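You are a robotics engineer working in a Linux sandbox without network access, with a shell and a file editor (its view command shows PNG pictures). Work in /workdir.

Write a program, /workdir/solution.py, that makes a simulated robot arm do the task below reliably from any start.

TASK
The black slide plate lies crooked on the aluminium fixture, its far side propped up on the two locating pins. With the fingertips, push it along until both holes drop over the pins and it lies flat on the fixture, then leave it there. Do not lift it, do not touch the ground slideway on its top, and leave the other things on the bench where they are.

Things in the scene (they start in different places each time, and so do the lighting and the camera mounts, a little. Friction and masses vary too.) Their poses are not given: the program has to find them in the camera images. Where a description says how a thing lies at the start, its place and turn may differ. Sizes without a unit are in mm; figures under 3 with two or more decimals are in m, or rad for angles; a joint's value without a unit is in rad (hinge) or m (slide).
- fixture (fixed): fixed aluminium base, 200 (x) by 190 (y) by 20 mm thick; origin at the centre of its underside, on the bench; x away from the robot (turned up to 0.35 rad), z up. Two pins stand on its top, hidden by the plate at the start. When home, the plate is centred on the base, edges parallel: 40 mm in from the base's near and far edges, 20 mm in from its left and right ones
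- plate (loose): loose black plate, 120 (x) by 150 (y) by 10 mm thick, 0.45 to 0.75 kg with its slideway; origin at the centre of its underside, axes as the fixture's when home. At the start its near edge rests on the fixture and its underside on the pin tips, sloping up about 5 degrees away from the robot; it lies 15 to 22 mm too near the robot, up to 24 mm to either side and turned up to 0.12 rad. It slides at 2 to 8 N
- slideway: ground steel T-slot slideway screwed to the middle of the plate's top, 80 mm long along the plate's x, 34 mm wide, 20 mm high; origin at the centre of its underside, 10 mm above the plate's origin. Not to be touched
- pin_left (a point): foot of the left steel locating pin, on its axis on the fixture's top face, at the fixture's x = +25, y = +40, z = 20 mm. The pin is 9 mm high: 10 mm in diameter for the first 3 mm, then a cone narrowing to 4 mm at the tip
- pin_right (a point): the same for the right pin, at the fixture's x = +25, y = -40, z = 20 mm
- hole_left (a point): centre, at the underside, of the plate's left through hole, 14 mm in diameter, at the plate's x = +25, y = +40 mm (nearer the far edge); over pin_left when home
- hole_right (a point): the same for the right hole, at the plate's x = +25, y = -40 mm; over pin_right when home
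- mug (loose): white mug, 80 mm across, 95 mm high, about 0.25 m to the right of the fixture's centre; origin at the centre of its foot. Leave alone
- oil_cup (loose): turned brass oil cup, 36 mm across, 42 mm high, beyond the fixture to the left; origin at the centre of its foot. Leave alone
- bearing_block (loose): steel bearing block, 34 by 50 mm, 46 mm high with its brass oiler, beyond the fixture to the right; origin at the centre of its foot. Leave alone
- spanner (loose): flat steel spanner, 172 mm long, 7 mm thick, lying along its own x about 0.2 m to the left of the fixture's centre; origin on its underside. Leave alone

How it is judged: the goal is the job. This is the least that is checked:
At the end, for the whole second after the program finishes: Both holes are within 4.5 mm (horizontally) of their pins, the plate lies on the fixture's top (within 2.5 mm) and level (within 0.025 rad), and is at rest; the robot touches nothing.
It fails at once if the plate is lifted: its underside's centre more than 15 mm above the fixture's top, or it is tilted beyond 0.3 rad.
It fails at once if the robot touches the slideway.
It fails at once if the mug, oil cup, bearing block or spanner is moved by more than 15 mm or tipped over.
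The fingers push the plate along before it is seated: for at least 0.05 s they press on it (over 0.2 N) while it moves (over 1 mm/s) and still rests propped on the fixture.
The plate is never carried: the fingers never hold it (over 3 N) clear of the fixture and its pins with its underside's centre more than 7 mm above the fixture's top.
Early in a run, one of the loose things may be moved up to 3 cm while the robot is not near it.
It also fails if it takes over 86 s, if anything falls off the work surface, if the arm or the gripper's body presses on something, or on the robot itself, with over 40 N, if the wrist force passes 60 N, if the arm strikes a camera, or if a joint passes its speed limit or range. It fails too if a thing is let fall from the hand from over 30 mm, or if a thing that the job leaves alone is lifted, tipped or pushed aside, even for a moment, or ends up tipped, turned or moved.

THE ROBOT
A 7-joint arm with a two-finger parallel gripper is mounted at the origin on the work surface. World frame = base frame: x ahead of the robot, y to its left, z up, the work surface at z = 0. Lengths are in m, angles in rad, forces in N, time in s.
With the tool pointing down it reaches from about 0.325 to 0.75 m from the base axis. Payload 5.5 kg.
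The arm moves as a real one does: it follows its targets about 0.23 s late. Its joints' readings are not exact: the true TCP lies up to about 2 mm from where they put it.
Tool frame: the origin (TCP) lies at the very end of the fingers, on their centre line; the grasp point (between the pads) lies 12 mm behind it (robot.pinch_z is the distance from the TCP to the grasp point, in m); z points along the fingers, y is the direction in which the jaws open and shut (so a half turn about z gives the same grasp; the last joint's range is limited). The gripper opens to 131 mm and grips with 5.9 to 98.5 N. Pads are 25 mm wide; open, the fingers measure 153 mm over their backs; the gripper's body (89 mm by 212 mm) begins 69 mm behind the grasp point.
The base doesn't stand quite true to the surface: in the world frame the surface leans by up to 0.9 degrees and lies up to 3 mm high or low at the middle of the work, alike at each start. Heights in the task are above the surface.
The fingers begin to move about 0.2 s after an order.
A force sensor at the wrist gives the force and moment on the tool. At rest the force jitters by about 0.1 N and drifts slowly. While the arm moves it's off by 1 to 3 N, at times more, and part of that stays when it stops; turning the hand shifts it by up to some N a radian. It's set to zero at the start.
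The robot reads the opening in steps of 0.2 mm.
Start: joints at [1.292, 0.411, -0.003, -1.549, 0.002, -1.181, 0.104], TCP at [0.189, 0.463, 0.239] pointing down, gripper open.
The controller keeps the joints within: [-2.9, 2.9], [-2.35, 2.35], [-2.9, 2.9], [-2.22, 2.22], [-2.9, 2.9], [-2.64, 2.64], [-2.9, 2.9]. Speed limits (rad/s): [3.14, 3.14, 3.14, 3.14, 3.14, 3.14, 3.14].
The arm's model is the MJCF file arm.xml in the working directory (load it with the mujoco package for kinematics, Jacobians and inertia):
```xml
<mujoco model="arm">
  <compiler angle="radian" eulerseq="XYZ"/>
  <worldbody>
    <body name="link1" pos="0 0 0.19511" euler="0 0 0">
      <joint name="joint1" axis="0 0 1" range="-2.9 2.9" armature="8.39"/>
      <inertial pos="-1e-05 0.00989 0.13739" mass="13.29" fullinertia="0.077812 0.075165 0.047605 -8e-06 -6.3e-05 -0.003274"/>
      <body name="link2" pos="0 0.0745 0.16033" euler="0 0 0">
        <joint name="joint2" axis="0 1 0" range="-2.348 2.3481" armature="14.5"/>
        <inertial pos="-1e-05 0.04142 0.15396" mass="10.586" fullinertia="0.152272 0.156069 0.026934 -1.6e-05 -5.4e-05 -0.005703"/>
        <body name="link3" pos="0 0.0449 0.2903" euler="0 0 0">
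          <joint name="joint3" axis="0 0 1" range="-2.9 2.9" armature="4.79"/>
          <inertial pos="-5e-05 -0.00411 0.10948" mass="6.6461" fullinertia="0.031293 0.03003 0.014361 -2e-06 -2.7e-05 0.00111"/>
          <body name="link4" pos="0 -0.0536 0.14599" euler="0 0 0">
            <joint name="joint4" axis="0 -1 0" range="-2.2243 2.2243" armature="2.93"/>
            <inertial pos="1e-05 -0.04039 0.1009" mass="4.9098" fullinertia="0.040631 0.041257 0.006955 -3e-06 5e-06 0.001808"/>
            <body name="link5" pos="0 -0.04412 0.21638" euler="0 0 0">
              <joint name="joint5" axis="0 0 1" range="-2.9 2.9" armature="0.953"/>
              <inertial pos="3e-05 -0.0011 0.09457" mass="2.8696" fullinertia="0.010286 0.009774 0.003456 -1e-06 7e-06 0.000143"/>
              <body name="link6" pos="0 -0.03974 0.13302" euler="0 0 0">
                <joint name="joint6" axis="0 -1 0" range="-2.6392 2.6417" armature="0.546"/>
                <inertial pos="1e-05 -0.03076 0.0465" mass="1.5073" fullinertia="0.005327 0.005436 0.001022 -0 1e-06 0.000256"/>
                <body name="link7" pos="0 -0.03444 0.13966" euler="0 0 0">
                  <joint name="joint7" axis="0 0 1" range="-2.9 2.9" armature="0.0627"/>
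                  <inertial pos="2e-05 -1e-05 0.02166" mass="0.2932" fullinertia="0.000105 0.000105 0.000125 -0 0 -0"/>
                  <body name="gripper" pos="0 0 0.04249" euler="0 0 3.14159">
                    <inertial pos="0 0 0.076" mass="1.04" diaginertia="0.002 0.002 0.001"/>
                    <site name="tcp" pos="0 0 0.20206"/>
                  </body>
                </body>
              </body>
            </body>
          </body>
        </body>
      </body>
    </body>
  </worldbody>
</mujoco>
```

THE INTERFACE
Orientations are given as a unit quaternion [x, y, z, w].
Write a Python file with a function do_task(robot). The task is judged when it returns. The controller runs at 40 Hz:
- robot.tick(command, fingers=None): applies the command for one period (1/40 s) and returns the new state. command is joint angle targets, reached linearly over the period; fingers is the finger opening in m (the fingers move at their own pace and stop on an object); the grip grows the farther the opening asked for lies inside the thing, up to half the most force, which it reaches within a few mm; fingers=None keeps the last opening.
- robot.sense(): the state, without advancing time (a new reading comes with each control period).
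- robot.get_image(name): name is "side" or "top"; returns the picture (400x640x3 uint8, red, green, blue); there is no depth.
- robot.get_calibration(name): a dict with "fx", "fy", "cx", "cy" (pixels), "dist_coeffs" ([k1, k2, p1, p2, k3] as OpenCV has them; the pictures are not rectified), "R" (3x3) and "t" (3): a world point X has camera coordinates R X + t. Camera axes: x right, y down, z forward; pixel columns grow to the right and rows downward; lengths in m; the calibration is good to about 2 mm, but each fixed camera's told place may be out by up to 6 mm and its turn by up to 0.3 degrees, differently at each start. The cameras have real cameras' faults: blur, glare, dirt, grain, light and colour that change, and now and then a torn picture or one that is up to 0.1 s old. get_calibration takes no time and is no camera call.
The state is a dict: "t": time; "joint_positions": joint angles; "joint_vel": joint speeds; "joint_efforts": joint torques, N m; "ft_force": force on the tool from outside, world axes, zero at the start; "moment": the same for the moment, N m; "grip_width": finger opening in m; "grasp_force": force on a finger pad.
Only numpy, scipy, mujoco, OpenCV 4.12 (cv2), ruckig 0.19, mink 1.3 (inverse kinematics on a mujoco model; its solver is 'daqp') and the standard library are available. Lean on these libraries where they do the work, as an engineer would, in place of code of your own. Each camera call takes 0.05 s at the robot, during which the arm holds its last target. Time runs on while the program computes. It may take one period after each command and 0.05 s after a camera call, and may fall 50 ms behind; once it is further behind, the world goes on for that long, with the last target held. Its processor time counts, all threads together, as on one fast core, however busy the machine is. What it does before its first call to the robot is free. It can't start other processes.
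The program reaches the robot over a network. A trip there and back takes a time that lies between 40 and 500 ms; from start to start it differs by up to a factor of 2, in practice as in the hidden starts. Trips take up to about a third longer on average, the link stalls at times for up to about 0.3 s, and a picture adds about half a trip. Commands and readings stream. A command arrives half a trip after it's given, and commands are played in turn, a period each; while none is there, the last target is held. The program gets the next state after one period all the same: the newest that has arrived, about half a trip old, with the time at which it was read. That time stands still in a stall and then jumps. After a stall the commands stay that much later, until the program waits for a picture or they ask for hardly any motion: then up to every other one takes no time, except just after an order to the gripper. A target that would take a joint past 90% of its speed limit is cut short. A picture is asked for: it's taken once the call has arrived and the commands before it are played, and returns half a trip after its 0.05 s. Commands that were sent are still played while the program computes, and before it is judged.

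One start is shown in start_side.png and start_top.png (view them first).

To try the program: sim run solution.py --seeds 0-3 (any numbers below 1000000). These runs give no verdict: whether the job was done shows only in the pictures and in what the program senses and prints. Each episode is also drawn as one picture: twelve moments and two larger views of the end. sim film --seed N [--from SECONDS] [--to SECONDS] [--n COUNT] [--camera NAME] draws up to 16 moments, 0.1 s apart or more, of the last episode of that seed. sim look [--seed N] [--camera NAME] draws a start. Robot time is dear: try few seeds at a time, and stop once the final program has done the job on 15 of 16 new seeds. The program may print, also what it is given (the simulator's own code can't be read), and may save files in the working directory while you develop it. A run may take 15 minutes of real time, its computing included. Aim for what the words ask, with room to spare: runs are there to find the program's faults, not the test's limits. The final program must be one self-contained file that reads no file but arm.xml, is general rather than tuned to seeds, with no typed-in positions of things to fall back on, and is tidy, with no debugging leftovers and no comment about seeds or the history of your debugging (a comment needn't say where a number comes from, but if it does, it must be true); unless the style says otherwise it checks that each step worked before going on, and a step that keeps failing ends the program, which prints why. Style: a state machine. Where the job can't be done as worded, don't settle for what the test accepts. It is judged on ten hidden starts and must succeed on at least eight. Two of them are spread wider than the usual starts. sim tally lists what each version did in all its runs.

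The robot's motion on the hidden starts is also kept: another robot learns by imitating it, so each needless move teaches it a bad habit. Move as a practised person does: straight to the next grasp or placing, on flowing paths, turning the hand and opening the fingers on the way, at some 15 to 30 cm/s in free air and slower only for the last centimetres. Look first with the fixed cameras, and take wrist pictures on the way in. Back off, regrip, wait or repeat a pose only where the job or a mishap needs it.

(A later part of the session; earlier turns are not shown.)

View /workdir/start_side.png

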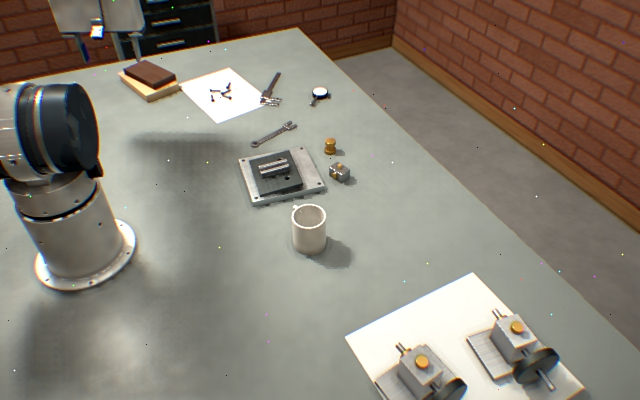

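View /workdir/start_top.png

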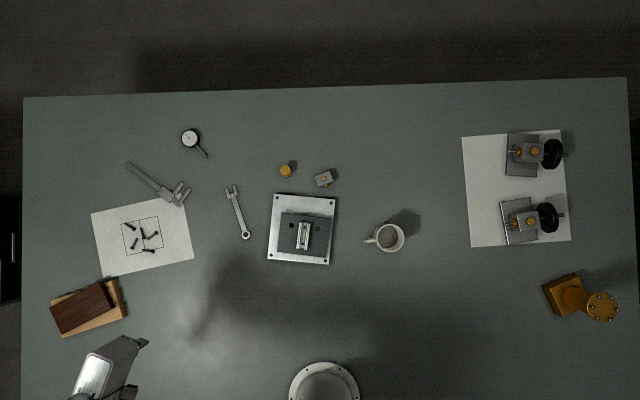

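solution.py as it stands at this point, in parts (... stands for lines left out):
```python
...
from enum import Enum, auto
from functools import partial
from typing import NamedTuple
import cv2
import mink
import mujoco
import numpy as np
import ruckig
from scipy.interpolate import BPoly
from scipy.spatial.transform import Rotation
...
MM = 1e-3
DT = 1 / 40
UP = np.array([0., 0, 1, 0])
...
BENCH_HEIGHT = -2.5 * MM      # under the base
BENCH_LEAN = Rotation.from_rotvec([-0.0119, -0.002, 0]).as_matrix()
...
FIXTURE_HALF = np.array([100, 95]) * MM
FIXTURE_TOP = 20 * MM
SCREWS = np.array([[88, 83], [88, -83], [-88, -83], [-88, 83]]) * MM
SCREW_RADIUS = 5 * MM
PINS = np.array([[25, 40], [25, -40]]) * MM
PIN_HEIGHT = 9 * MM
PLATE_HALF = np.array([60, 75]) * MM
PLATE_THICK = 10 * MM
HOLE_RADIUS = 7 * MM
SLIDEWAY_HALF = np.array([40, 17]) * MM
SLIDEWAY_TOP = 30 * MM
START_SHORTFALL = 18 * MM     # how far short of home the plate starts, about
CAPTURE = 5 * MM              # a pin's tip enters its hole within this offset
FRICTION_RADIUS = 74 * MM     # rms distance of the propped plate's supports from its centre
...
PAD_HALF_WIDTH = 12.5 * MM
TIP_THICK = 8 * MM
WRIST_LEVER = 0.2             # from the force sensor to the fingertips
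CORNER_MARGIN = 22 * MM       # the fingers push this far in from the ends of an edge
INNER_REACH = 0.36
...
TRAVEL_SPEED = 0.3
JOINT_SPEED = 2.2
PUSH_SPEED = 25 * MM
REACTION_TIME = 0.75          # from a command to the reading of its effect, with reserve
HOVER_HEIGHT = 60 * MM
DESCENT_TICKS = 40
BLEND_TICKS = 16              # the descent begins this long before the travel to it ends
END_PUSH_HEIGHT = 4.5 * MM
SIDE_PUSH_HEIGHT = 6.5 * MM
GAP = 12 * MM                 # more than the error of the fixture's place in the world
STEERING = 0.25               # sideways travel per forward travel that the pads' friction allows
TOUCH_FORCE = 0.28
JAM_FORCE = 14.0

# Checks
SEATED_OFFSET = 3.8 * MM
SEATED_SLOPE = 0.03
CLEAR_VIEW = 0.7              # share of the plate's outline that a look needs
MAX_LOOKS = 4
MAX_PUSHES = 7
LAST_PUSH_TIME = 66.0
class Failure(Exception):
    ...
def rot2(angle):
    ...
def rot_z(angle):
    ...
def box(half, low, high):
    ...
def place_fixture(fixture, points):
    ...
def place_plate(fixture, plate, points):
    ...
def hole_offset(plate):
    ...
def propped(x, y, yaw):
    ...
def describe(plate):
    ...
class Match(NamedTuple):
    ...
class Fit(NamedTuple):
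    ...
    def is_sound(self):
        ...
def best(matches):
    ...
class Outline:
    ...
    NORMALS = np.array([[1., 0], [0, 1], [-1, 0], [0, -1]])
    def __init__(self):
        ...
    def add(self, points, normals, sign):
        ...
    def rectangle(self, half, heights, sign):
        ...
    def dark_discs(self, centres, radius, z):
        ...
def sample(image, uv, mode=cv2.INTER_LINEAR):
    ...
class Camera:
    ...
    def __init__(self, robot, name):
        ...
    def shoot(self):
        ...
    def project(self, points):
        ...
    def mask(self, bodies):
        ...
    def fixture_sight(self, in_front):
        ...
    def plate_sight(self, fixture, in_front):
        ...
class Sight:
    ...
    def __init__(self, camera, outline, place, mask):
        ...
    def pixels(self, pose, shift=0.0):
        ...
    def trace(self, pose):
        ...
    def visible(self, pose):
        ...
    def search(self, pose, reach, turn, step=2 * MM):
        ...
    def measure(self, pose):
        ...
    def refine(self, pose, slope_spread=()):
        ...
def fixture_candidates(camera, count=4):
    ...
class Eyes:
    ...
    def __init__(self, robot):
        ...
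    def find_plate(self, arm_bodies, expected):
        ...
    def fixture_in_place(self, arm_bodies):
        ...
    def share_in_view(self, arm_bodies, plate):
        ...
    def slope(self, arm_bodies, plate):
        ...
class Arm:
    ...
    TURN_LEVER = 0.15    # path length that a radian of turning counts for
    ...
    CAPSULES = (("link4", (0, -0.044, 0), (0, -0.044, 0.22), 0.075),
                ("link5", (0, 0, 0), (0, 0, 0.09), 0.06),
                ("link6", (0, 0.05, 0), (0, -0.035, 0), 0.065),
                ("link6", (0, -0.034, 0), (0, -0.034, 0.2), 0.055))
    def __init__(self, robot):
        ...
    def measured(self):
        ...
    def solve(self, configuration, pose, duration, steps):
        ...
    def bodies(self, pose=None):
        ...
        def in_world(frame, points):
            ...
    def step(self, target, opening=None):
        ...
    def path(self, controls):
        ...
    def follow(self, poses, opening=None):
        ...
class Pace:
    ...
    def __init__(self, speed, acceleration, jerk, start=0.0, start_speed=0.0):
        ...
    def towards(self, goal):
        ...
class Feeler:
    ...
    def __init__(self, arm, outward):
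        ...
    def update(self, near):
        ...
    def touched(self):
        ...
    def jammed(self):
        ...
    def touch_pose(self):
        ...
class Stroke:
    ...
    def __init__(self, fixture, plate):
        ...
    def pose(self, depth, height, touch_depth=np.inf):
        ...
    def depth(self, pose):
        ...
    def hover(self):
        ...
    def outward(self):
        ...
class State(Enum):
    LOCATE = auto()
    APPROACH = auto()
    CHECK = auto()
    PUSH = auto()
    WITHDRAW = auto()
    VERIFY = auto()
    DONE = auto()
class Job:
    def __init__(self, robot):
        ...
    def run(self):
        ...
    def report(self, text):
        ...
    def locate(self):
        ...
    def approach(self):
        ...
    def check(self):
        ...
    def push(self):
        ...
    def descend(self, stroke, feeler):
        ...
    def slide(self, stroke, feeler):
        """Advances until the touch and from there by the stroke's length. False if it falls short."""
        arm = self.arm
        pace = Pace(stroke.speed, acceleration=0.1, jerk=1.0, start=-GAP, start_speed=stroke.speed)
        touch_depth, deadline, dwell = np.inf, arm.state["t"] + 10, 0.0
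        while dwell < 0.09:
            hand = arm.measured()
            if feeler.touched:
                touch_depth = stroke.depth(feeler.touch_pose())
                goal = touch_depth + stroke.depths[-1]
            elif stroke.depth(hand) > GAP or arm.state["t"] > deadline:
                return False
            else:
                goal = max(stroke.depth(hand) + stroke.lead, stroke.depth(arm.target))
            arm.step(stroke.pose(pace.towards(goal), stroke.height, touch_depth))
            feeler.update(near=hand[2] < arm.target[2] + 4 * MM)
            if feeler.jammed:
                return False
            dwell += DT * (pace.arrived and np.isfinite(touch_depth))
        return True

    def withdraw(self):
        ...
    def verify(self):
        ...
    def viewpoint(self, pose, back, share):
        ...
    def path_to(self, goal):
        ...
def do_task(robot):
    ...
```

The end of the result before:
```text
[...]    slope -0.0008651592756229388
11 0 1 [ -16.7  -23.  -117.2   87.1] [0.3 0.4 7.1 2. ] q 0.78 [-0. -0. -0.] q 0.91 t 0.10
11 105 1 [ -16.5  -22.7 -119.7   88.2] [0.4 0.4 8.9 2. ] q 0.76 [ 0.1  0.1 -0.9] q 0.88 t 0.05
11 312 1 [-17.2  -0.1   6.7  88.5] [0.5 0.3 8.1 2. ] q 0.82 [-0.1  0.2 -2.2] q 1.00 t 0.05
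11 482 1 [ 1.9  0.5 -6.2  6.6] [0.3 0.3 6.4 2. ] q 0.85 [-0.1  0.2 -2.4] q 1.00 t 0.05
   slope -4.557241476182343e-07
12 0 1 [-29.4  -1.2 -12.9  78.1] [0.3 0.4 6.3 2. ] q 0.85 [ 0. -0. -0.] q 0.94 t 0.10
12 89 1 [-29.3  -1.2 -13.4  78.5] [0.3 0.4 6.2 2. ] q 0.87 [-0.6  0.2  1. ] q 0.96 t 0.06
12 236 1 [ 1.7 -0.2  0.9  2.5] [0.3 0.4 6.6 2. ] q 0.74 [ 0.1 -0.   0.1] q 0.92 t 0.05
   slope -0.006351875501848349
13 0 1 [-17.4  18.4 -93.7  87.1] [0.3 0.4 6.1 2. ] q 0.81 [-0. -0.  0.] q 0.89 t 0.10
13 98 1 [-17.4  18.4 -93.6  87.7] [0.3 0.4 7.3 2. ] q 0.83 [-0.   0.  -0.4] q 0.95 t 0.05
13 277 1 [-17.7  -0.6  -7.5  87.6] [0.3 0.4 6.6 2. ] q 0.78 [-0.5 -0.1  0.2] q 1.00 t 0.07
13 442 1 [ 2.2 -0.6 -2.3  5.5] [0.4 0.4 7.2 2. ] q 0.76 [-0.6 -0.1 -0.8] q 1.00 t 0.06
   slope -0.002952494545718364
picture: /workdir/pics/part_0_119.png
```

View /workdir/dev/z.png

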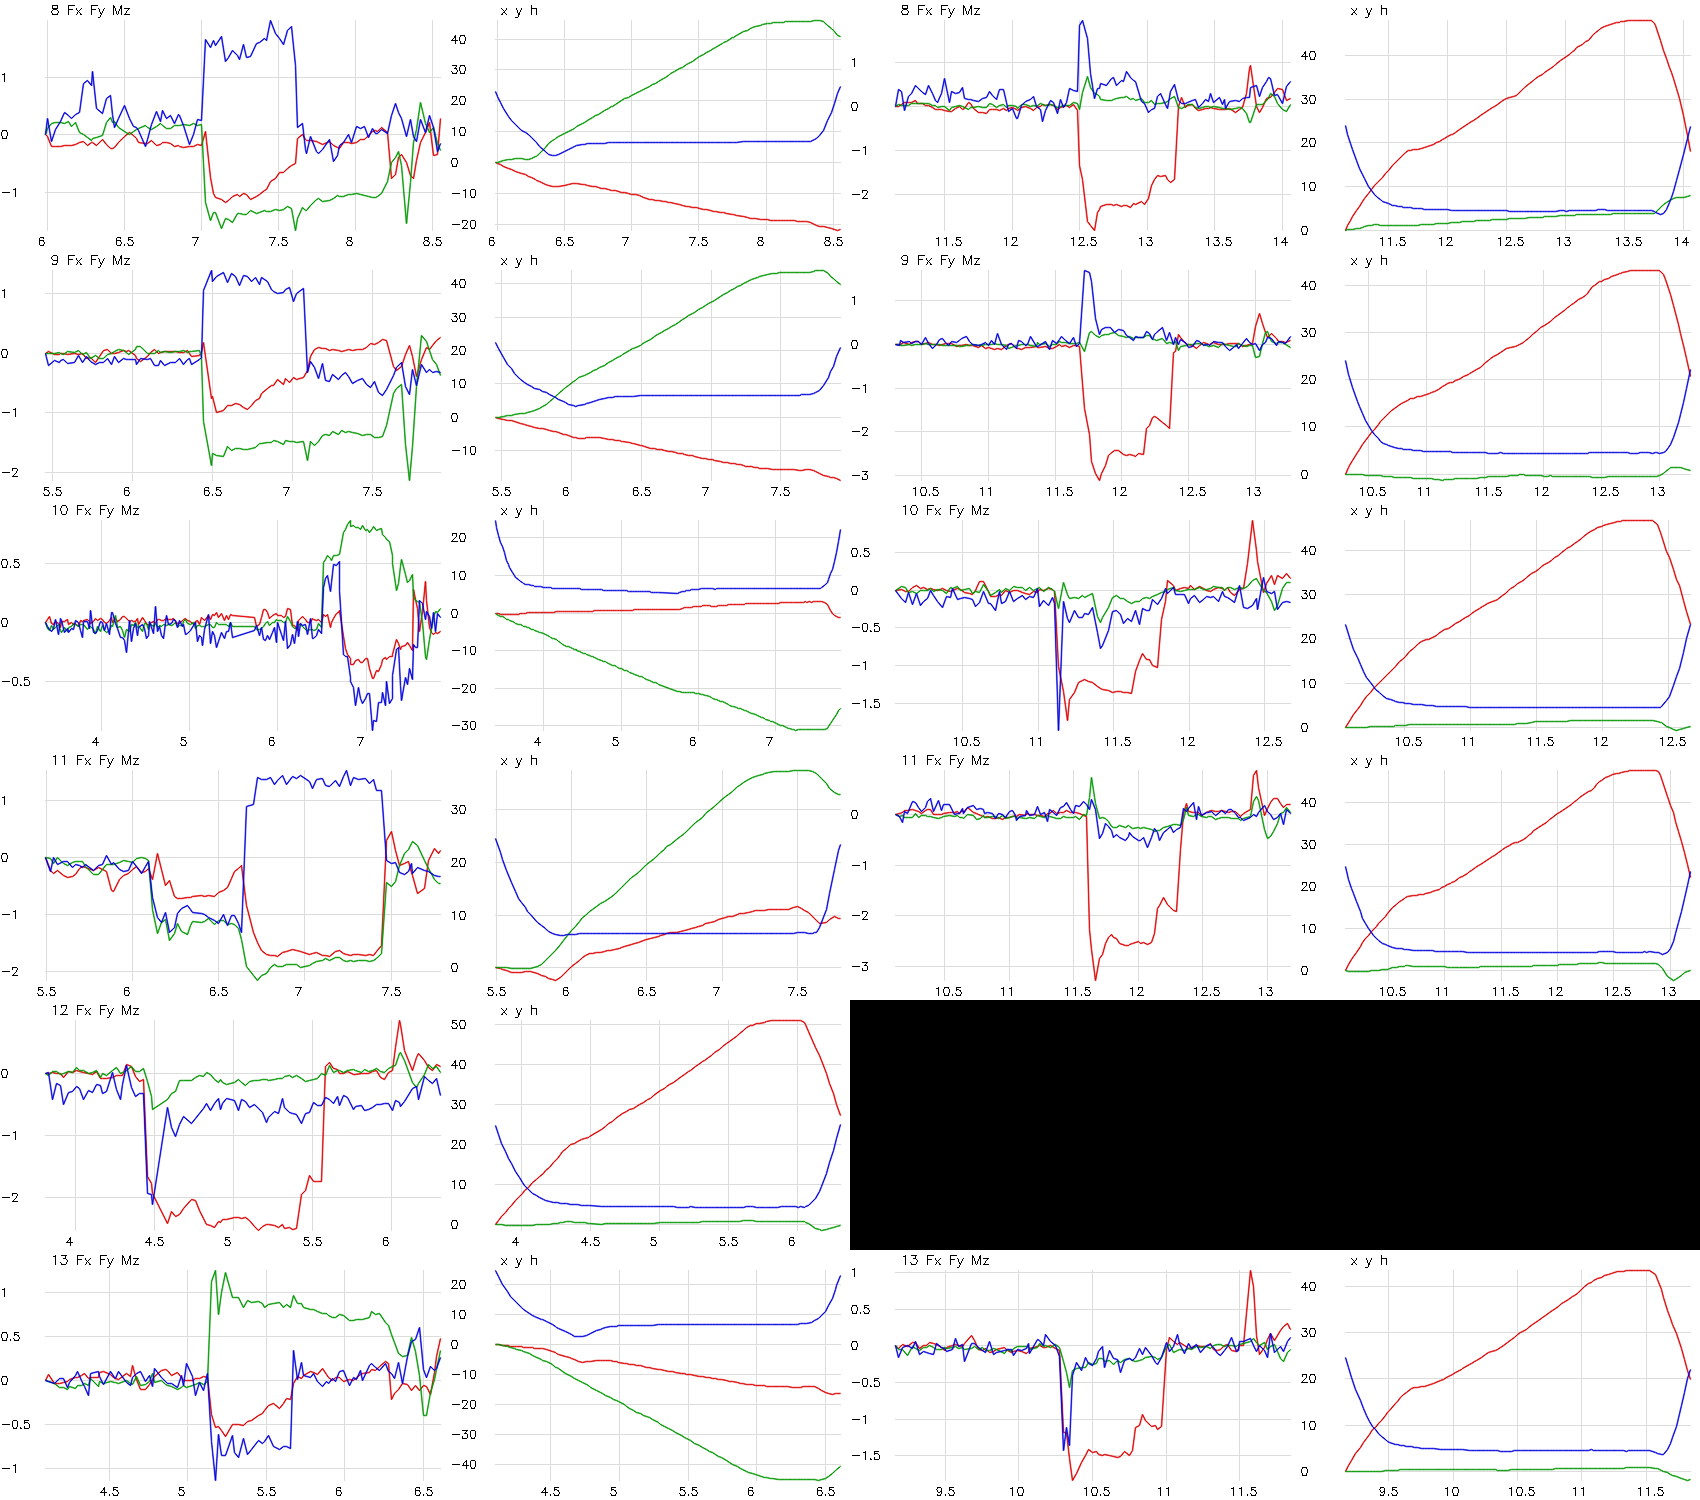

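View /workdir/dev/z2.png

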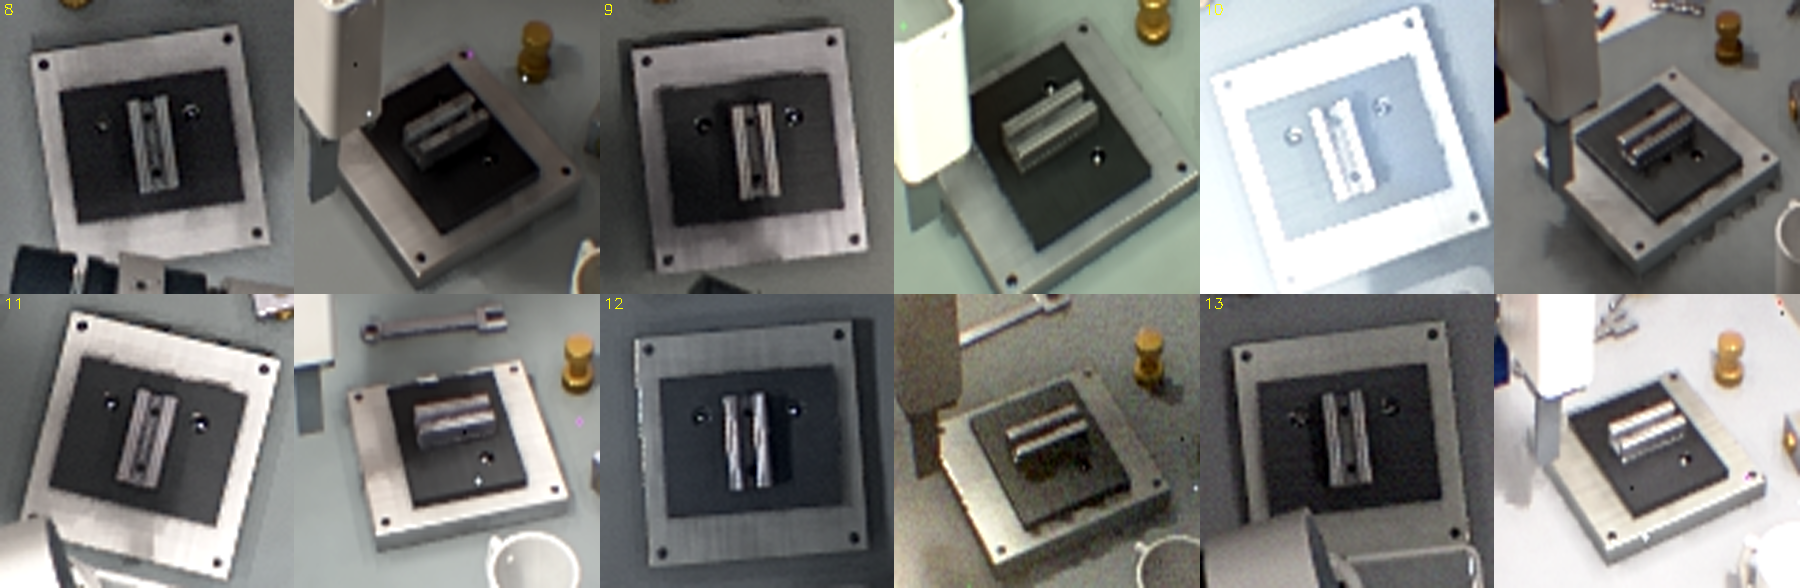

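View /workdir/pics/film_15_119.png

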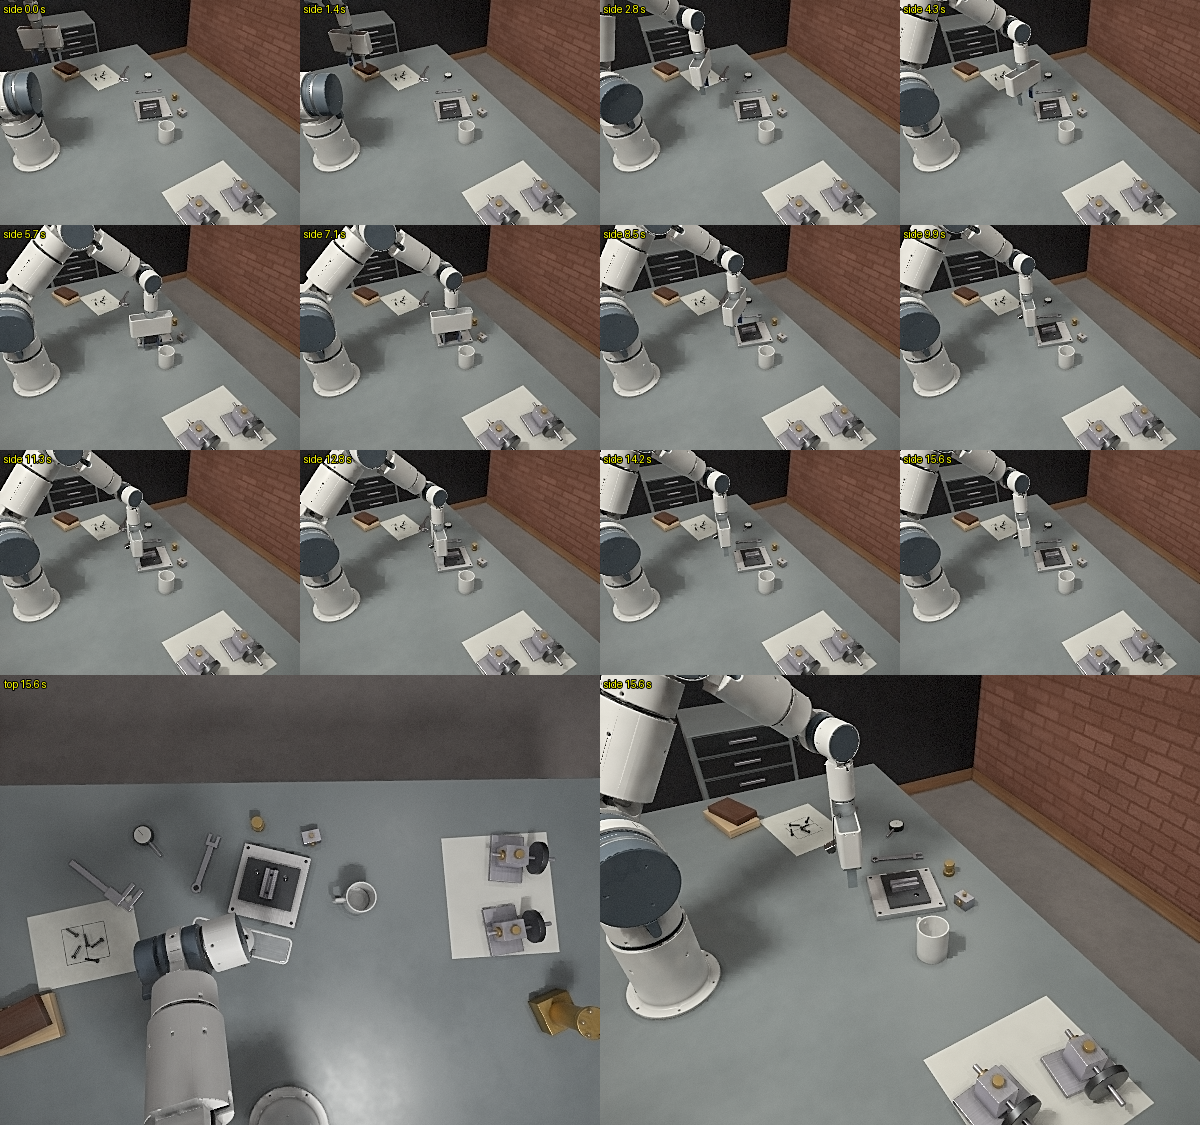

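```bash
cd /workdir; sed -i 's/^GAP = 12 \* MM /GAP = 15 * MM /; s/^SIDE_PUSH_HEIGHT = 6.5/SIDE_PUSH_HEIGHT = 7/; s/arm.target\[2\] + 4 \* MM/arm.target[2] + 5 * MM/' solution.py
cat > dev/steer.py <<'E'
STEERING=1.0; CAPTURE=8*MM
_init=Stroke.__init__; _p=Job.push; _n=[0]
def init(s,f,p):
    _init(s,f,p)
    if _n[0]==0:
        s.depths,s.drifts=s.depths[:1],s.drifts[:1]; s.goal=propped(-.008,0,0)
def push(j):
    global STEERING,CAPTURE
    r=_p(j); _n[0]+=1; STEERING=.25; CAPTURE=5*MM; return r
Stroke.__init__=init; Job.push=push
E
cat > dev/fault.py <<'E'
_f=Eyes.find_plate; _n=[0]
def fp(s,b,e):
    p=_f(s,b,e); _n[0]+=1
    if _n[0]==1: p=p+[-.01,.025,0,0]      # as if the plate were moved after the first look
    if _n[0]==2: p=p+[-.009,.003,0,0]*np.array([0,1,0,0])+[0,.004,0,0]   # mis-seen by 7 mm: the push misses the pins
    return p
Eyes.find_plate=fp
E
cat solution.py dev/wrap.py dev/steer.py > dev/run.py; sim run dev/run.py --seeds 4;  sim run dev/run.py --seeds 8; cat solution.py dev/wrap.py dev/fault.py > dev/run.py; sim run dev/run.py --seeds 3
```

```text
seed 4: ran (16.62 s)
  peaks (forces smoothed over 0.04 s; joint_speed as a share of its limit): {'wrist_N': 2.04, 'joint_speed': 0.19}
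  printed:
      0.0 s  plate found: x -18.1 mm, y -6.2 mm, turn 0.001 rad
      2.5 s  plate checked: x -18.2 mm, y -6.1 mm, turn 0.003 rad
      6.4 s  pushed 10.4 mm along, felt +2.9 mm from where it was seen
      7.3 s  plate not over its pins: x -8.4 mm, y -0.5 mm, turn -0.004 rad
     13.7 s  pushed 8.6 mm along, felt +3.3 mm from where it was seen
     14.7 s  plate seated: x 1.8 mm, y 0.1 mm, turn -0.002 rad, slope -0.012 rad
    fixture [ 0.60281421  0.11361374 -0.29724155]
    saved 14
seed 4 drawn, picture: /workdir/pics/film_18_4.png
1 run
seed 8: ran (15.94 s)
  peaks (forces smoothed over 0.04 s; joint_speed as a share of its limit): {'wrist_N': 1.76, 'joint_speed': 0.23}
  printed:
      0.0 s  plate found: x -15.8 mm, y -5.4 mm, turn -0.032 rad
      2.5 s  plate checked: x -15.8 mm, y -5.4 mm, turn -0.032 rad
      6.2 s  pushed 9.2 mm along, felt +2.0 mm from where it was seen
      7.2 s  plate not over its pins: x -8.9 mm, y 0.2 mm, turn -0.002 rad
     13.0 s  pushed 9.0 mm along, felt +1.9 mm from where it was seen
     14.0 s  plate seated: x 2.2 mm, y -0.1 mm, turn -0.005 rad, slope -0.007 rad
    fixture [0.52967991 0.09774963 0.20142842]
    saved 15
seed 8 drawn, picture: /workdir/pics/film_19_8.png
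1 run
seed 3: ran (17.22 s)
  peaks (forces smoothed over 0.04 s; joint_speed as a share of its limit): {'wrist_N': 2.44, 'joint_speed': 0.46}
  printed:
      0.0 s  plate found: x -30.4 mm, y 21.9 mm, turn -0.085 rad
      2.5 s  plate checked: x -21.0 mm, y 3.7 mm, turn -0.085 rad
      7.0 s  pushed 26.0 mm along, felt +1.2 mm from where it was seen
      8.0 s  plate not over its pins: x 0.2 mm, y -7.1 mm, turn 0.002 rad
     13.3 s  pushed 7.2 mm sideways, felt +2.8 mm from where it was seen
     15.0 s  plate seated: x 1.9 mm, y 1.3 mm, turn 0.005 rad, slope -0.015 rad
    fixture [ 0.52921578 -0.00700464  0.05935026]
    saved 16
seed 3 drawn, picture: /workdir/pics/film_20_3.png
1 run
```

```bash
cd /workdir; sed -i 's/^STEERING = 0.25 /STEERING = 0.45 /' solution.py; awk 'length>120{print FILENAME": "FNR}' solution.py; python -m pyflakes solution.py 2>&1 | head; cat solution.py; sim run solution.py --seeds 132; sim run solution.py --seeds 100
```

```text
"""Push the slide plate over its two locating pins with the fingertips.

The top camera gives the plate's pose on the fixture to about a millimetre, but the
fixture's place in the world only roughly. Every push is therefore measured from the moment the
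wrist feels the plate. A plate that lies well to one side is first pushed into line from that
side; a push on the near edge then squares it, steers out the rest and drops it over the pins.

    LOCATE -> APPROACH -> CHECK -> PUSH -> WITHDRAW -> VERIFY -> DONE

A lining-up push leads back to APPROACH. A check that cannot make the plate out, or a push that is
blocked or feels nothing, leads to WITHDRAW. A plate that VERIFY finds unseated is pushed again.

Poses of the fixture are (x, y, yaw) in the world, and of the hand (x, y, z, yaw). Poses of the
plate are (x, y, yaw, slope) in the fixture frame, whose origin is the centre of the fixture's top.
"""
from enum import Enum, auto
from functools import partial
from typing import NamedTuple

import cv2
import mink
import mujoco
import numpy as np
import ruckig
from scipy.interpolate import BPoly
from scipy.spatial.transform import Rotation

cv2.setNumThreads(1)

MM = 1e-3
DT = 1 / 40
UP = np.array([0., 0, 1, 0])

# The bench surface in the robot's frame, measured by touch; it is the same at every start
BENCH_HEIGHT = -2.5 * MM      # under the base
BENCH_LEAN = Rotation.from_rotvec([-0.0119, -0.002, 0]).as_matrix()

# The parts
FIXTURE_HALF = np.array([100, 95]) * MM
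FIXTURE_TOP = 20 * MM
SCREWS = np.array([[88, 83], [88, -83], [-88, -83], [-88, 83]]) * MM
SCREW_RADIUS = 5 * MM
PINS = np.array([[25, 40], [25, -40]]) * MM
PIN_HEIGHT = 9 * MM
PLATE_HALF = np.array([60, 75]) * MM
PLATE_THICK = 10 * MM
HOLE_RADIUS = 7 * MM
SLIDEWAY_HALF = np.array([40, 17]) * MM
SLIDEWAY_TOP = 30 * MM
START_SHORTFALL = 18 * MM     # how far short of home the plate starts, about
CAPTURE = 5 * MM              # a pin's tip enters its hole within this offset
FRICTION_RADIUS = 74 * MM     # rms distance of the propped plate's supports from its centre

# The hand
PAD_HALF_WIDTH = 12.5 * MM
TIP_THICK = 8 * MM
WRIST_LEVER = 0.2             # from the force sensor to the fingertips
CORNER_MARGIN = 22 * MM       # the fingers push this far in from the ends of an edge
INNER_REACH = 0.36

# Motion
TRAVEL_SPEED = 0.3
JOINT_SPEED = 2.2
PUSH_SPEED = 25 * MM
REACTION_TIME = 0.75          # from a command to the reading of its effect, with reserve
HOVER_HEIGHT = 60 * MM
DESCENT_TICKS = 40
BLEND_TICKS = 16              # the descent begins this long before the travel to it ends
END_PUSH_HEIGHT = 4.5 * MM
SIDE_PUSH_HEIGHT = 7 * MM
GAP = 15 * MM                 # more than the error of the fixture's place in the world
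STEERING = 0.45               # sideways travel per forward travel that the pads' friction allows
TOUCH_FORCE = 0.28
JAM_FORCE = 14.0

# Checks
SEATED_OFFSET = 3.8 * MM
SEATED_SLOPE = 0.03
CLEAR_VIEW = 0.7              # share of the plate's outline that a look needs
MAX_LOOKS = 4
MAX_PUSHES = 7
LAST_PUSH_TIME = 66.0


class Failure(Exception):
    """A step keeps failing; the message says why."""


# ---------------------------------------------------------------- geometry

def rot2(angle):
    c, s = np.cos(angle), np.sin(angle)
    return np.array([[c, -s], [s, c]])


def rot_z(angle):
    c, s = np.cos(angle), np.sin(angle)
    return np.array([[c, -s, 0], [s, c, 0], [0, 0, 1]])


def box(half, low, high):
    return np.array([[i * half[0], j * half[1], z] for i in (-1, 1) for j in (-1, 1) for z in (low, high)])


def place_fixture(fixture, points):
    """Points of the fixture frame in the world."""
    on_bench = points @ rot_z(fixture[2]).T + [fixture[0], fixture[1], FIXTURE_TOP]
    return on_bench @ BENCH_LEAN.T + [0, 0, BENCH_HEIGHT]


def place_plate(fixture, plate, points):
    """Points of the plate in the world, its near edge resting on the fixture."""
    c, s = np.cos(plate[3]), np.sin(plate[3])
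    turn = rot_z(plate[2]) @ [[c, 0, -s], [0, 1, 0], [s, 0, c]]
    return place_fixture(fixture, points @ turn.T + [plate[0], plate[1], PLATE_HALF[0] * s])


def hole_offset(plate):
    """The larger of the two holes' distances from their pins."""
    return np.linalg.norm(PINS @ rot2(plate[2]).T + plate[:2] - PINS, axis=1).max()


def propped(x, y, yaw):
    """The pose of a plate that rests on the pin tips."""
    return np.array([x, y, yaw, np.arctan2(PIN_HEIGHT, PINS[0, 0] + PLATE_HALF[0] - x)])


def describe(plate):
    return f"x {plate[0] / MM:.1f} mm, y {plate[1] / MM:.1f} mm, turn {plate[2]:.3f} rad"


# ---------------------------------------------------------------- vision

class Match(NamedTuple):
    score: float
    pose: np.ndarray


class Fit(NamedTuple):
    pose: np.ndarray
    deviation: np.ndarray
    quality: float    # the share of the visible outline that lies on edges

    def is_sound(self):
        return self.quality > 0.4 and (self.deviation[:3] < (1.2 * MM, 1.0 * MM, 0.02)).all()


def best(matches):
    return max(matches, key=lambda match: match.score).pose


class Outline:
    """A part's edges as short pieces of five points each, with their outward normals."""

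    NORMALS = np.array([[1., 0], [0, 1], [-1, 0], [0, -1]])

    def __init__(self):
        self.points = np.empty((0, 5, 3))
        self.normals = np.empty((0, 5, 3))
        self.sign = np.empty(0)          # the brighter side: 1 outside, -1 inside
        self.group = np.empty(0, int)    # the pieces of a group swell alike with blur

    def add(self, points, normals, sign):
        count = len(points) // 5
        self.points = np.vstack([self.points, points.reshape(count, 5, 3)])
        self.normals = np.vstack([self.normals, np.insert(normals, 2, 0, axis=1).reshape(count, 5, 3)])
        self.sign = np.append(self.sign, np.full(count, sign))
        self.group = np.append(self.group, np.full(count, self.group.max(initial=-1) + 1))
        return self

    def rectangle(self, half, heights, sign):
        points, normals = [], []
        for normal, z in zip(self.NORMALS, np.broadcast_to(heights, 4)):
            along = np.array([-normal[1], normal[0]])
            reach = abs(along @ half) - 3 * MM
            steps = np.linspace(-reach, reach, 5 * round(reach / (8 * MM)))
            points.append(np.insert(normal * half + np.outer(steps, along), 2, z, axis=1))
            normals.append(np.tile(normal, (len(steps), 1)))
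        return self.add(np.vstack(points), np.vstack(normals), sign)

    def dark_discs(self, centres, radius, z):
        angles = np.linspace(0, 2 * np.pi, 20, endpoint=False)
        normals = np.tile(np.c_[np.cos(angles), np.sin(angles)], (len(centres), 1))
        points = np.repeat(centres, len(angles), axis=0) + radius * normals
        return self.add(np.insert(points, 2, z, axis=1), normals, 1)


def sample(image, uv, mode=cv2.INTER_LINEAR):
    flat = np.ascontiguousarray(uv.reshape(uv.shape[0], -1, 2), np.float32)
    return cv2.remap(image, flat, None, mode).reshape(uv.shape[:-1] + image.shape[2:])


class Camera:
    """A fixed camera and its latest picture."""

    def __init__(self, robot, name):
        self.robot, self.name = robot, name
        self.cal = robot.get_calibration(name)
        self.eye = -self.cal["R"].T @ self.cal["t"]
        self.grey = self.gradient = self.edges = None

    def shoot(self):
        self.grey = cv2.cvtColor(self.robot.get_image(self.name), cv2.COLOR_RGB2GRAY).astype(np.float32)
        smooth = cv2.GaussianBlur(self.grey, (0, 0), 0.6)
        gx, gy = (cv2.Scharr(smooth, cv2.CV_32F, *order, scale=1 / 32) for order in ((1, 0), (0, 1)))
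        level = cv2.GaussianBlur(cv2.magnitude(gx, gy), (0, 0), 1.5) + 3
        self.gradient = cv2.merge([gx, gy])
        self.edges = cv2.merge([gx / level, gy / level])

    def project(self, points):
        cal = self.cal
        p = points @ cal["R"].T + cal["t"]
        u = p[..., :2] / p[..., 2:]
        r2 = u[..., :1] ** 2 + u[..., 1:] ** 2
        k1, k2, _, _, k3 = cal["dist_coeffs"]
        return u * (1 + r2 * (k1 + r2 * (k2 + r2 * k3))) * [cal["fx"], cal["fy"]] + [cal["cx"], cal["cy"]]

    def mask(self, bodies):
        """The pixels covered by convex bodies, each given by world points."""
        mask = np.zeros(self.grey.shape, np.uint8)
        for points in bodies:
            cv2.fillConvexPoly(mask, cv2.convexHull(np.round(self.project(points)).astype(np.int32)), 1)
        return mask

    def fixture_sight(self, in_front):
        outline = Outline().rectangle(FIXTURE_HALF, 0, -1).dark_discs(SCREWS, SCREW_RADIUS, 0)
        return Sight(self, outline, place_fixture, self.mask(in_front))

    def plate_sight(self, fixture, in_front):
        # Where a side of the plate faces the camera, the silhouette is its lower edge.
        facing = Outline.NORMALS @ ((self.eye[:2] - fixture[:2]) @ rot2(fixture[2])) > np.tile(PLATE_HALF, 2)
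        outline = (Outline().rectangle(PLATE_HALF, np.where(facing, 0, PLATE_THICK), 1)
                   .rectangle(SLIDEWAY_HALF, SLIDEWAY_TOP, -1)
                   .dark_discs(PINS, HOLE_RADIUS, PLATE_THICK))
        return Sight(self, outline, partial(place_plate, fixture), self.mask(in_front))


class Sight:
    """A part's outline as one camera sees it; place(pose, points) takes it to the world."""

    def __init__(self, camera, outline, place, mask):
        self.camera, self.outline, self.place, self.mask = camera, outline, place, mask

    def pixels(self, pose, shift=0.0):
        return self.camera.project(self.place(pose, self.outline.points + shift))

    def trace(self, pose):
        """The outline's pixels, and its unit normals in the picture from the dark side to the bright."""
        uv = self.pixels(pose)
        along = self.pixels(pose, MM * np.cross([0, 0, 1], self.outline.normals)) - uv
        normals = np.stack([-along[..., 1], along[..., 0]], -1) * self.outline.sign[:, None, None]
        return uv, normals / np.linalg.norm(normals, axis=-1, keepdims=True)

    def visible(self, pose):
        return ~sample(self.mask, self.pixels(pose), cv2.INTER_NEAREST).any(1)

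    def search(self, pose, reach, turn, step=2 * MM):
        """The best score of the outline on the picture's edges within reach and turn, and its pose."""
        ticks = np.arange(-reach, reach + step / 2, step)
        shifts = np.stack(np.meshgrid(ticks, ticks), -1).reshape(-1, 2)
        turns = np.linspace(-turn, turn, 2 * round(turn * PLATE_HALF[0] / step) + 1)
        unit = np.eye(len(pose))
        edges = self.camera.edges * (self.mask == 0)[..., None]
        slide = np.array([(self.pixels(pose + MM * e) - self.pixels(pose)).mean((0, 1)) for e in unit[:2]])
        moves = (shifts @ slide / MM).astype(np.float32)[:, None]
        scores = np.zeros((len(turns), len(shifts)))
        for i, angle in enumerate(turns):
            uv, normals = (a[:, 2].astype(np.float32) for a in self.trace(pose + angle * unit[2]))
            scores[i] = sample(edges, uv + moves).reshape(len(shifts), -1) @ normals.ravel() / len(uv)
        i, j = np.unravel_index(scores.argmax(), scores.shape)
        return Match(scores[i, j], pose + shifts[j] @ unit[:2] + turns[i] * unit[2])

    def measure(self, pose):
        """For each visible piece: how far off its edge is in pixels, a weight, its Jacobian and group."""
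        uv, normals = self.trace(pose)
        step = 0.25
        offsets = np.arange(-2, 2 + step, step)
        found = sample(self.camera.gradient, uv + offsets[:, None, None, None] * normals, cv2.INTER_CUBIC)
        profile = (found * normals).sum(-1).mean(-1)
        peak = profile[1:-1].argmax(0) + 1
        before, top, after = (profile[peak + i, np.arange(len(peak))] for i in (-1, 0, 1))
        gap = offsets[peak] + step / 2 * (after - before) / np.maximum(2 * top - before - after, 1e-3)
        weight = np.where(top >= np.maximum(np.maximum(before, after), 0), top ** 2 / (top ** 2 + 36), 0)
        jacobian = np.column_stack([((self.pixels(pose + e) - uv) * normals).sum(-1).mean(-1) / 1e-4
                                    for e in 1e-4 * np.eye(len(pose))])
        seen = self.visible(pose)
        return gap[seen], weight[seen], jacobian[seen], self.outline.group[seen]

    def refine(self, pose, slope_spread=()):
        """Robust least-squares fit of the outline to the picture's edges, near the pose."""
        edge_noise, swell_spread = 0.4, 0.25    # pixels
        start, size = pose, len(pose)
        swell = np.zeros(self.outline.group.max() + 1)
        prior = 1 / np.hstack([10 * MM, 10 * MM, 0.1, slope_spread, swell + swell_spread]) ** 2
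        for tolerance in (1.0, 0.6, 0.4, 0.3):
            gap, weight, jacobian, group = self.measure(pose)
            rows = np.hstack([jacobian, np.eye(len(swell))[group]])
            change = np.append(np.zeros(size), swell)
            pull = prior * np.append(start - pose, np.zeros_like(swell))
            for _ in range(4):
                trust = weight / (1 + ((gap - rows @ change) / tolerance) ** 2) ** 2 / edge_noise ** 2
                information = rows.T @ (trust[:, None] * rows) + np.diag(prior)
                change = np.linalg.solve(information, rows.T @ (trust * gap) + pull)
            pose, swell = pose + change[:size], change[size:]
        fitting = (weight > 0.2) & (abs(gap - rows @ change) < 0.5)
        return Fit(pose, np.sqrt(np.diag(np.linalg.inv(information)))[:size], fitting.sum() / max(len(gap), 1))


def fixture_candidates(camera, count=4):
    """Rough poses of bright square frames with a dark inside, from a plan view of the bench."""
    cell, half = 5 * MM, 28
    xs, ys = np.arange(0.15, 0.95, cell), np.arange(-0.55, 0.55, cell)
    grid = np.stack(np.meshgrid(xs, ys, [FIXTURE_TOP], indexing="ij"), -1)[:, :, 0]
    plan = np.log(sample(cv2.GaussianBlur(camera.grey, (0, 0), 0.8), camera.project(grid)) + 15)
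    plan -= cv2.GaussianBlur(plan, (0, 0), 8)
    plan /= np.sqrt(cv2.GaussianBlur(plan ** 2, (0, 0), 12)) + 0.05
    patch = np.stack(np.mgrid[-half:half + 1, -half:half + 1], -1) * cell
    yaws = np.linspace(-0.7, 0.7, 21)
    scores = []
    for yaw in yaws:
        local = patch @ rot2(yaw)
        template = (abs(local) < FIXTURE_HALF).all(-1).astype(np.float32)
        template[(abs(local + [START_SHORTFALL, 0]) < PLATE_HALF).all(-1)] = -0.3
        template = cv2.GaussianBlur(template, (0, 0), 0.8) - cv2.GaussianBlur(template, (0, 0), 5)
        scores.append(cv2.matchTemplate(plan, template, cv2.TM_CCORR))
    score, turn = np.max(scores, 0), np.argmax(scores, 0)
    poses = []
    for _ in range(count):
        i, j = np.unravel_index(score.argmax(), score.shape)
        poses.append(np.array([xs[i + half], ys[j + half], yaws[turn[i, j]]]))
        cv2.circle(score, (int(j), int(i)), 4, float(score.min()), -1)
    return poses


class Eyes:
    """The top camera finds the fixture and the plate on it; the side camera sees if it lies flat."""

    def __init__(self, robot):
        self.top, self.side = Camera(robot, "top"), Camera(robot, "side")
< truncated lines 340-450 >
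...ier curve from the target over these control poses."""
        curve = BPoly(np.array([self.target, *controls])[:, None], [0, 1])
        knots = np.linspace(0, 1, 200)
        steps = np.diff(curve(knots), axis=0) * [1, 1, 1, self.TURN_LEVER]
        lengths = np.append(0, np.linalg.norm(steps, axis=1).cumsum())
        pace, progress = Pace(TRAVEL_SPEED, acceleration=0.7, jerk=4.0), []
        while not pace.arrived:
            progress.append(pace.towards(lengths[-1]))
        return curve(np.interp(progress, lengths, knots))

    def follow(self, poses, opening=None):
        for pose in poses:
            self.step(pose, opening)


class Pace:
    """Jerk-limited progress along a path, towards a goal that may move."""

    def __init__(self, speed, acceleration, jerk, start=0.0, start_speed=0.0):
        self.generator = ruckig.Ruckig(1, DT)
        self.input, self.output = ruckig.InputParameter(1), ruckig.OutputParameter(1)
        self.input.current_position, self.input.current_velocity = [start], [start_speed]
        self.input.max_velocity, self.input.max_acceleration, self.input.max_jerk = [speed], [acceleration], [jerk]
        self.arrived = False

    def towards(self, goal):
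        self.input.target_position = [goal]
        self.arrived = self.generator.update(self.input, self.output) == ruckig.Result.Finished
        self.output.pass_to_input(self.input)
        return self.output.new_position[0]


class Feeler:
    """Senses the fingertips' first touch in the wrist's moment, which is quieter than its force."""

    def __init__(self, arm, outward):
        self.arm, self.outward = arm, outward
        self.free = []           # readings before the touch
        self.run = []            # successive hand poses at which something was felt
        self.last_free = arm.measured()
        self.time = None
        self.zero = None
        self.load = np.zeros(3)  # force on the fingertips

    def update(self, near):
        """Takes in the latest reading; a touch counts only when the fingers are near the plate."""
        state = self.arm.state
        if state["t"] == self.time:
            return
        self.time = state["t"]
        reading = np.array([-state["moment"][1] / WRIST_LEVER, state["moment"][0] / WRIST_LEVER,
                            state["ft_force"][2]])
        if not self.run:
            self.zero = np.median(self.free[-12:] or [reading], axis=0)
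        self.load = reading - self.zero
        if self.touched:
            return
        if near and self.load @ self.outward[:3] > TOUCH_FORCE:
            self.run.append(self.arm.measured())
        else:
            self.run, self.last_free = [], self.arm.measured()
            self.free.append(reading)

    @property
    def touched(self):
        return len(self.run) >= 3

    @property
    def jammed(self):
        return np.linalg.norm(self.load) > JAM_FORCE

    def touch_pose(self):
        """Where the touch began: between the last free reading and the first loaded one."""
        return (self.last_free + self.run[0]) / 2


# ---------------------------------------------------------------- pushing

class Stroke:
    """One push with both fingertips on an edge of the plate, the hand square to the fixture.

    The fingertip that touches first carries its point of the edge to where that point lies in
    the goal pose. The plate slides along the pushing force and turns about its centre, until
    its edge also meets the other fingertip."""

    def __init__(self, fixture, plate):
        self.fixture = fixture
        x, y = plate[:2]
        run_up = max(abs(x) - CAPTURE, 0)
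        self.sideways = abs(y) > STEERING * run_up + 1 * MM and (run_up > 0 or abs(y) > abs(x))
        self.inward = np.array([0, -np.sign(y)] if self.sideways else [1. if x < 1 * MM else -1., 0])
        self.across = np.array([-self.inward[1], self.inward[0]])
        self.seats = run_up == 0 or not self.sideways
        self.height = SIDE_PUSH_HEIGHT if self.sideways else END_PUSH_HEIGHT
        self.yaw = np.sign(y) * np.pi / 2 if self.sideways else 0.0    # the bracket keeps away from the mug
        self.opening = 2 * (abs(self.across @ PLATE_HALF) - CORNER_MARGIN)

        lead = np.copysign(self.opening / 2 + TIP_THICK, plate[2]) * self.across
        point = lead - self.inward * PLATE_HALF
        lever = rot2(plate[2]) @ point
        goals = []
        if run_up > 0:
            centre = np.array([x if self.sideways else np.sign(x) * CAPTURE, 0])
            slide = centre - plate[:2]
            turned = plate[2] + (lever[0] * slide[1] - lever[1] * slide[0]) / FRICTION_RADIUS ** 2
            goals.append(propped(*centre, np.clip(turned, min(plate[2], 0), max(plate[2], 0))))
        if self.seats:
            goals.append(np.zeros(4))
        self.goal = goals[-1]
        self.touch = plate[:2] + lever - lead - PAD_HALF_WIDTH * self.inward
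        moves = np.array([goal[:2] + rot2(goal[2]) @ point - plate[:2] - lever for goal in goals])
        self.depths = np.maximum.accumulate(np.maximum(moves @ self.inward, 1 * MM))
        self.drifts = np.clip(moves @ self.across, -self.depths, self.depths)
        self.slant = self.drifts[0] / self.depths[0]
        self.lead = self.depths[0] + 1 * MM    # the most that commands may run ahead of the hand
        self.speed = np.clip(self.lead / REACTION_TIME, 4 * MM, PUSH_SPEED)

    def pose(self, depth, height, touch_depth=np.inf):
        """The hand's pose at a depth past the expected touch; it bends after the real touch."""
        drift = self.slant * depth
        if depth > touch_depth:
            drift = self.slant * touch_depth + np.interp(depth - touch_depth, [0, *self.depths], [0, *self.drifts])
        xy = self.touch + depth * self.inward + drift * self.across
        return np.append(place_fixture(self.fixture, np.append(xy, height)), self.fixture[2] + self.yaw)

    def depth(self, pose):
        return (self.pose(0, self.height) - pose) @ self.outward()

    def hover(self):
        run_in = 30 * MM if self.inward[0] > 0 else 6 * MM
        return self.pose(-GAP - run_in, HOVER_HEIGHT)

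    def outward(self):
        """The direction away from the pushed edge, as a change of the hand's pose."""
        return np.array([*(rot2(self.fixture[2]) @ -self.inward), 0, 0])


# ---------------------------------------------------------------- the job

class State(Enum):
    LOCATE = auto()
    APPROACH = auto()
    CHECK = auto()
    PUSH = auto()
    WITHDRAW = auto()
    VERIFY = auto()
    DONE = auto()


class Job:
    def __init__(self, robot):
        self.eyes = Eyes(robot)
        self.arm = Arm(robot)
        self.plate = None          # the plate's pose, as last seen or as the last push should leave it
        self.way_out = None        # while the fingers are down: the direction away from the plate
        self.pushes = 0

    def run(self):
        handlers = {State.LOCATE: self.locate, State.APPROACH: self.approach, State.CHECK: self.check,
                    State.PUSH: self.push, State.WITHDRAW: self.withdraw, State.VERIFY: self.verify}
        state = State.LOCATE
        try:
            while state is not State.DONE:
                state = handlers[state]()
        except Failure as failure:
            if self.way_out is not None:
                self.withdraw()
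            self.report(f"giving up in {state.name}: {failure}")

    def report(self, text):
        print(f"{self.arm.state['t']:5.1f} s  {text}")

    def locate(self):
        self.plate = self.eyes.find_plate(self.arm.bodies(), propped(-START_SHORTFALL, 0, 0))
        if self.plate is None:
            raise Failure("the fixture and its plate cannot be made out in the top camera")
        self.report(f"plate found: {describe(self.plate)}")
        return State.APPROACH

    def approach(self):
        """Heads for the start of the next push, as far as the arm leaves the plate in view."""
        stroke = Stroke(self.eyes.fixture, self.plate)
        hover = stroke.hover()
        back = self.arm.target - hover if self.way_out is None else stroke.outward()
        self.arm.follow(self.path_to(self.viewpoint(hover, back, CLEAR_VIEW)), stroke.opening)
        return State.CHECK

    def check(self):
        """Looks again before the fingers come down: the plate may not be where it is expected."""
        plate = self.eyes.find_plate(self.arm.bodies(), self.plate)
        if plate is None:
            self.report("the plate cannot be made out past the arm")
            return State.WITHDRAW
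        self.plate = plate
        self.report(f"plate checked: {describe(plate)}")
        return State.WITHDRAW if hole_offset(plate) < SEATED_OFFSET else State.PUSH

    def push(self):
        """Comes down beside the plate, feels for its edge, and pushes it the planned distance."""
        if self.pushes >= MAX_PUSHES or self.arm.state["t"] > LAST_PUSH_TIME:
            raise Failure(f"the plate is not seated after {self.pushes} pushes ({describe(self.plate)})")
        self.pushes += 1
        stroke = Stroke(self.eyes.fixture, self.plate)
        feeler = Feeler(self.arm, stroke.outward())
        pushed = self.descend(stroke, feeler) and self.slide(stroke, feeler)
        self.way_out = stroke.outward()
        if not pushed:
            self.report("push stopped: " + ("blocked" if feeler.jammed else "the plate was not felt"))
            return State.WITHDRAW
        self.plate = stroke.goal
        self.report(f"pushed {stroke.depths[-1] / MM:.1f} mm {'sideways' if stroke.sideways else 'along'}, "
                    f"felt {stroke.depth(feeler.touch_pose()) / MM:+.1f} mm from where it was seen")
        return State.WITHDRAW if stroke.seats else State.APPROACH

    def descend(self, stroke, feeler):
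        """Travels over the start and down on a curve that runs into the push. False if blocked."""
        hover, start = stroke.hover(), stroke.pose(-GAP, stroke.height)
        travel = self.path_to(hover)
        per_tick = stroke.pose(stroke.speed * DT - GAP, stroke.height) - start
        still = np.zeros(4)
        curve = BPoly.from_derivatives([0, DESCENT_TICKS], [[hover, still, still], [start, per_tick, still]])
        descent, blend = curve(np.arange(DESCENT_TICKS) + 1), travel[-BLEND_TICKS:]
        descent[:len(blend)] += blend - hover
        self.arm.follow(travel[:-BLEND_TICKS], stroke.opening)
        for pose in descent:
            self.arm.step(pose, stroke.opening)
            feeler.update(near=False)
            if feeler.jammed:
                return False
        return True

    def slide(self, stroke, feeler):
        """Advances until the touch and from there by the stroke's length. False if it falls short."""
        arm = self.arm
        pace = Pace(stroke.speed, acceleration=0.1, jerk=1.0, start=-GAP, start_speed=stroke.speed)
        touch_depth, deadline, dwell = np.inf, arm.state["t"] + 10, 0.0
        while dwell < 0.09:
            hand = arm.measured()
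            if feeler.touched:
                touch_depth = stroke.depth(feeler.touch_pose())
                goal = touch_depth + stroke.depths[-1]
            elif stroke.depth(hand) > GAP or arm.state["t"] > deadline:
                return False
            else:
                goal = max(stroke.depth(hand) + stroke.lead, stroke.depth(arm.target))
            arm.step(stroke.pose(pace.towards(goal), stroke.height, touch_depth))
            feeler.update(near=hand[2] < arm.target[2] + 5 * MM)
            if feeler.jammed:
                return False
            dwell += DT * (pace.arrived and np.isfinite(touch_depth))
        return True

    def withdraw(self):
        """Takes the hand back towards the base and up, out of the cameras' view of the plate."""
        fixture = self.eyes.fixture
        spot = np.append(place_fixture(fixture, np.array([-0.15, 0, 0.08])), fixture[2])
        back = np.append(rot_z(fixture[2]) @ [-1, 0.3, 0.3], 0)
        self.arm.follow(self.path_to(self.viewpoint(spot, back, 0.9)))
        return State.VERIFY

    def verify(self):
        """Seated means both holes over their pins, and no slope to be seen from the side."""
        plate = self.eyes.find_plate(self.arm.bodies(), self.plate)
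        if plate is None:
            raise Failure("the plate cannot be made out in the top camera")
        self.plate = plate
        if hole_offset(plate) > SEATED_OFFSET:
            self.report(f"plate not over its pins: {describe(plate)}")
            return State.PUSH
        slope = self.eyes.slope(self.arm.bodies(), plate)
        if slope is not None and slope > SEATED_SLOPE:
            self.report(f"plate hangs on its pins: {describe(plate)}, slope {slope:.3f} rad")
            return State.PUSH
        self.report(f"plate seated: {describe(plate)}, slope " + ("not seen" if slope is None else f"{slope:.3f} rad"))
        return State.DONE

    def viewpoint(self, pose, back, share):
        """The nearest pose in the direction back at which that share of the plate is in view."""
        step = back * 30 * MM / np.linalg.norm(back[:3])
        for _ in range(14):
            at_inner_reach = np.linalg.norm((pose + step)[:2]) < INNER_REACH
            if at_inner_reach or self.eyes.share_in_view(self.arm.bodies(pose), self.plate) >= share:
                break
            pose = pose + step
        return pose

    def path_to(self, goal):
        """One arc to the goal: lowered fingers first leave the edge, and the hand turns above the plate."""
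        here, controls = self.arm.target, []
        if self.way_out is not None:
            controls.append(here + 18 * MM * self.way_out + 8 * MM * UP)
            if abs(goal[3] - here[3]) > 0.1 or (goal - here) @ self.way_out < 0:
                controls.append(here + 15 * MM * self.way_out + 90 * MM * UP)
        self.way_out = None
        return self.arm.path([*controls, goal])


def do_task(robot):
    Job(robot).run()
seed 132: ran (9.38 s)
  peaks (forces smoothed over 0.04 s; joint_speed as a share of its limit): {'wrist_N': 1.76, 'joint_speed': 0.24}
  printed:
      0.0 s  plate found: x -16.3 mm, y 5.1 mm, turn 0.104 rad
      2.8 s  plate checked: x -16.2 mm, y 5.1 mm, turn 0.104 rad
      6.2 s  pushed 22.3 mm along, felt -1.5 mm from where it was seen
      7.3 s  plate seated: x 1.7 mm, y -1.6 mm, turn 0.000 rad, slope -0.017 rad
seed 132 drawn, picture: /workdir/pics/film_21_132.png
1 run
seed 100: ran (9.72 s)
  peaks (forces smoothed over 0.04 s; joint_speed as a share of its limit): {'wrist_N': 2.16, 'joint_speed': 0.2}
  printed:
      0.0 s  plate found: x -15.3 mm, y 4.8 mm, turn 0.083 rad
      2.9 s  plate checked: x -14.7 mm, y 4.8 mm, turn 0.091 rad
      6.6 s  pushed 20.0 mm along, felt +0.3 mm from where it was seen
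      7.6 s  plate seated: x 1.9 mm, y -1.6 mm, turn -0.013 rad, slope -0.008 rad
seed 100 drawn, picture: /workdir/pics/film_22_100.png
1 run
```

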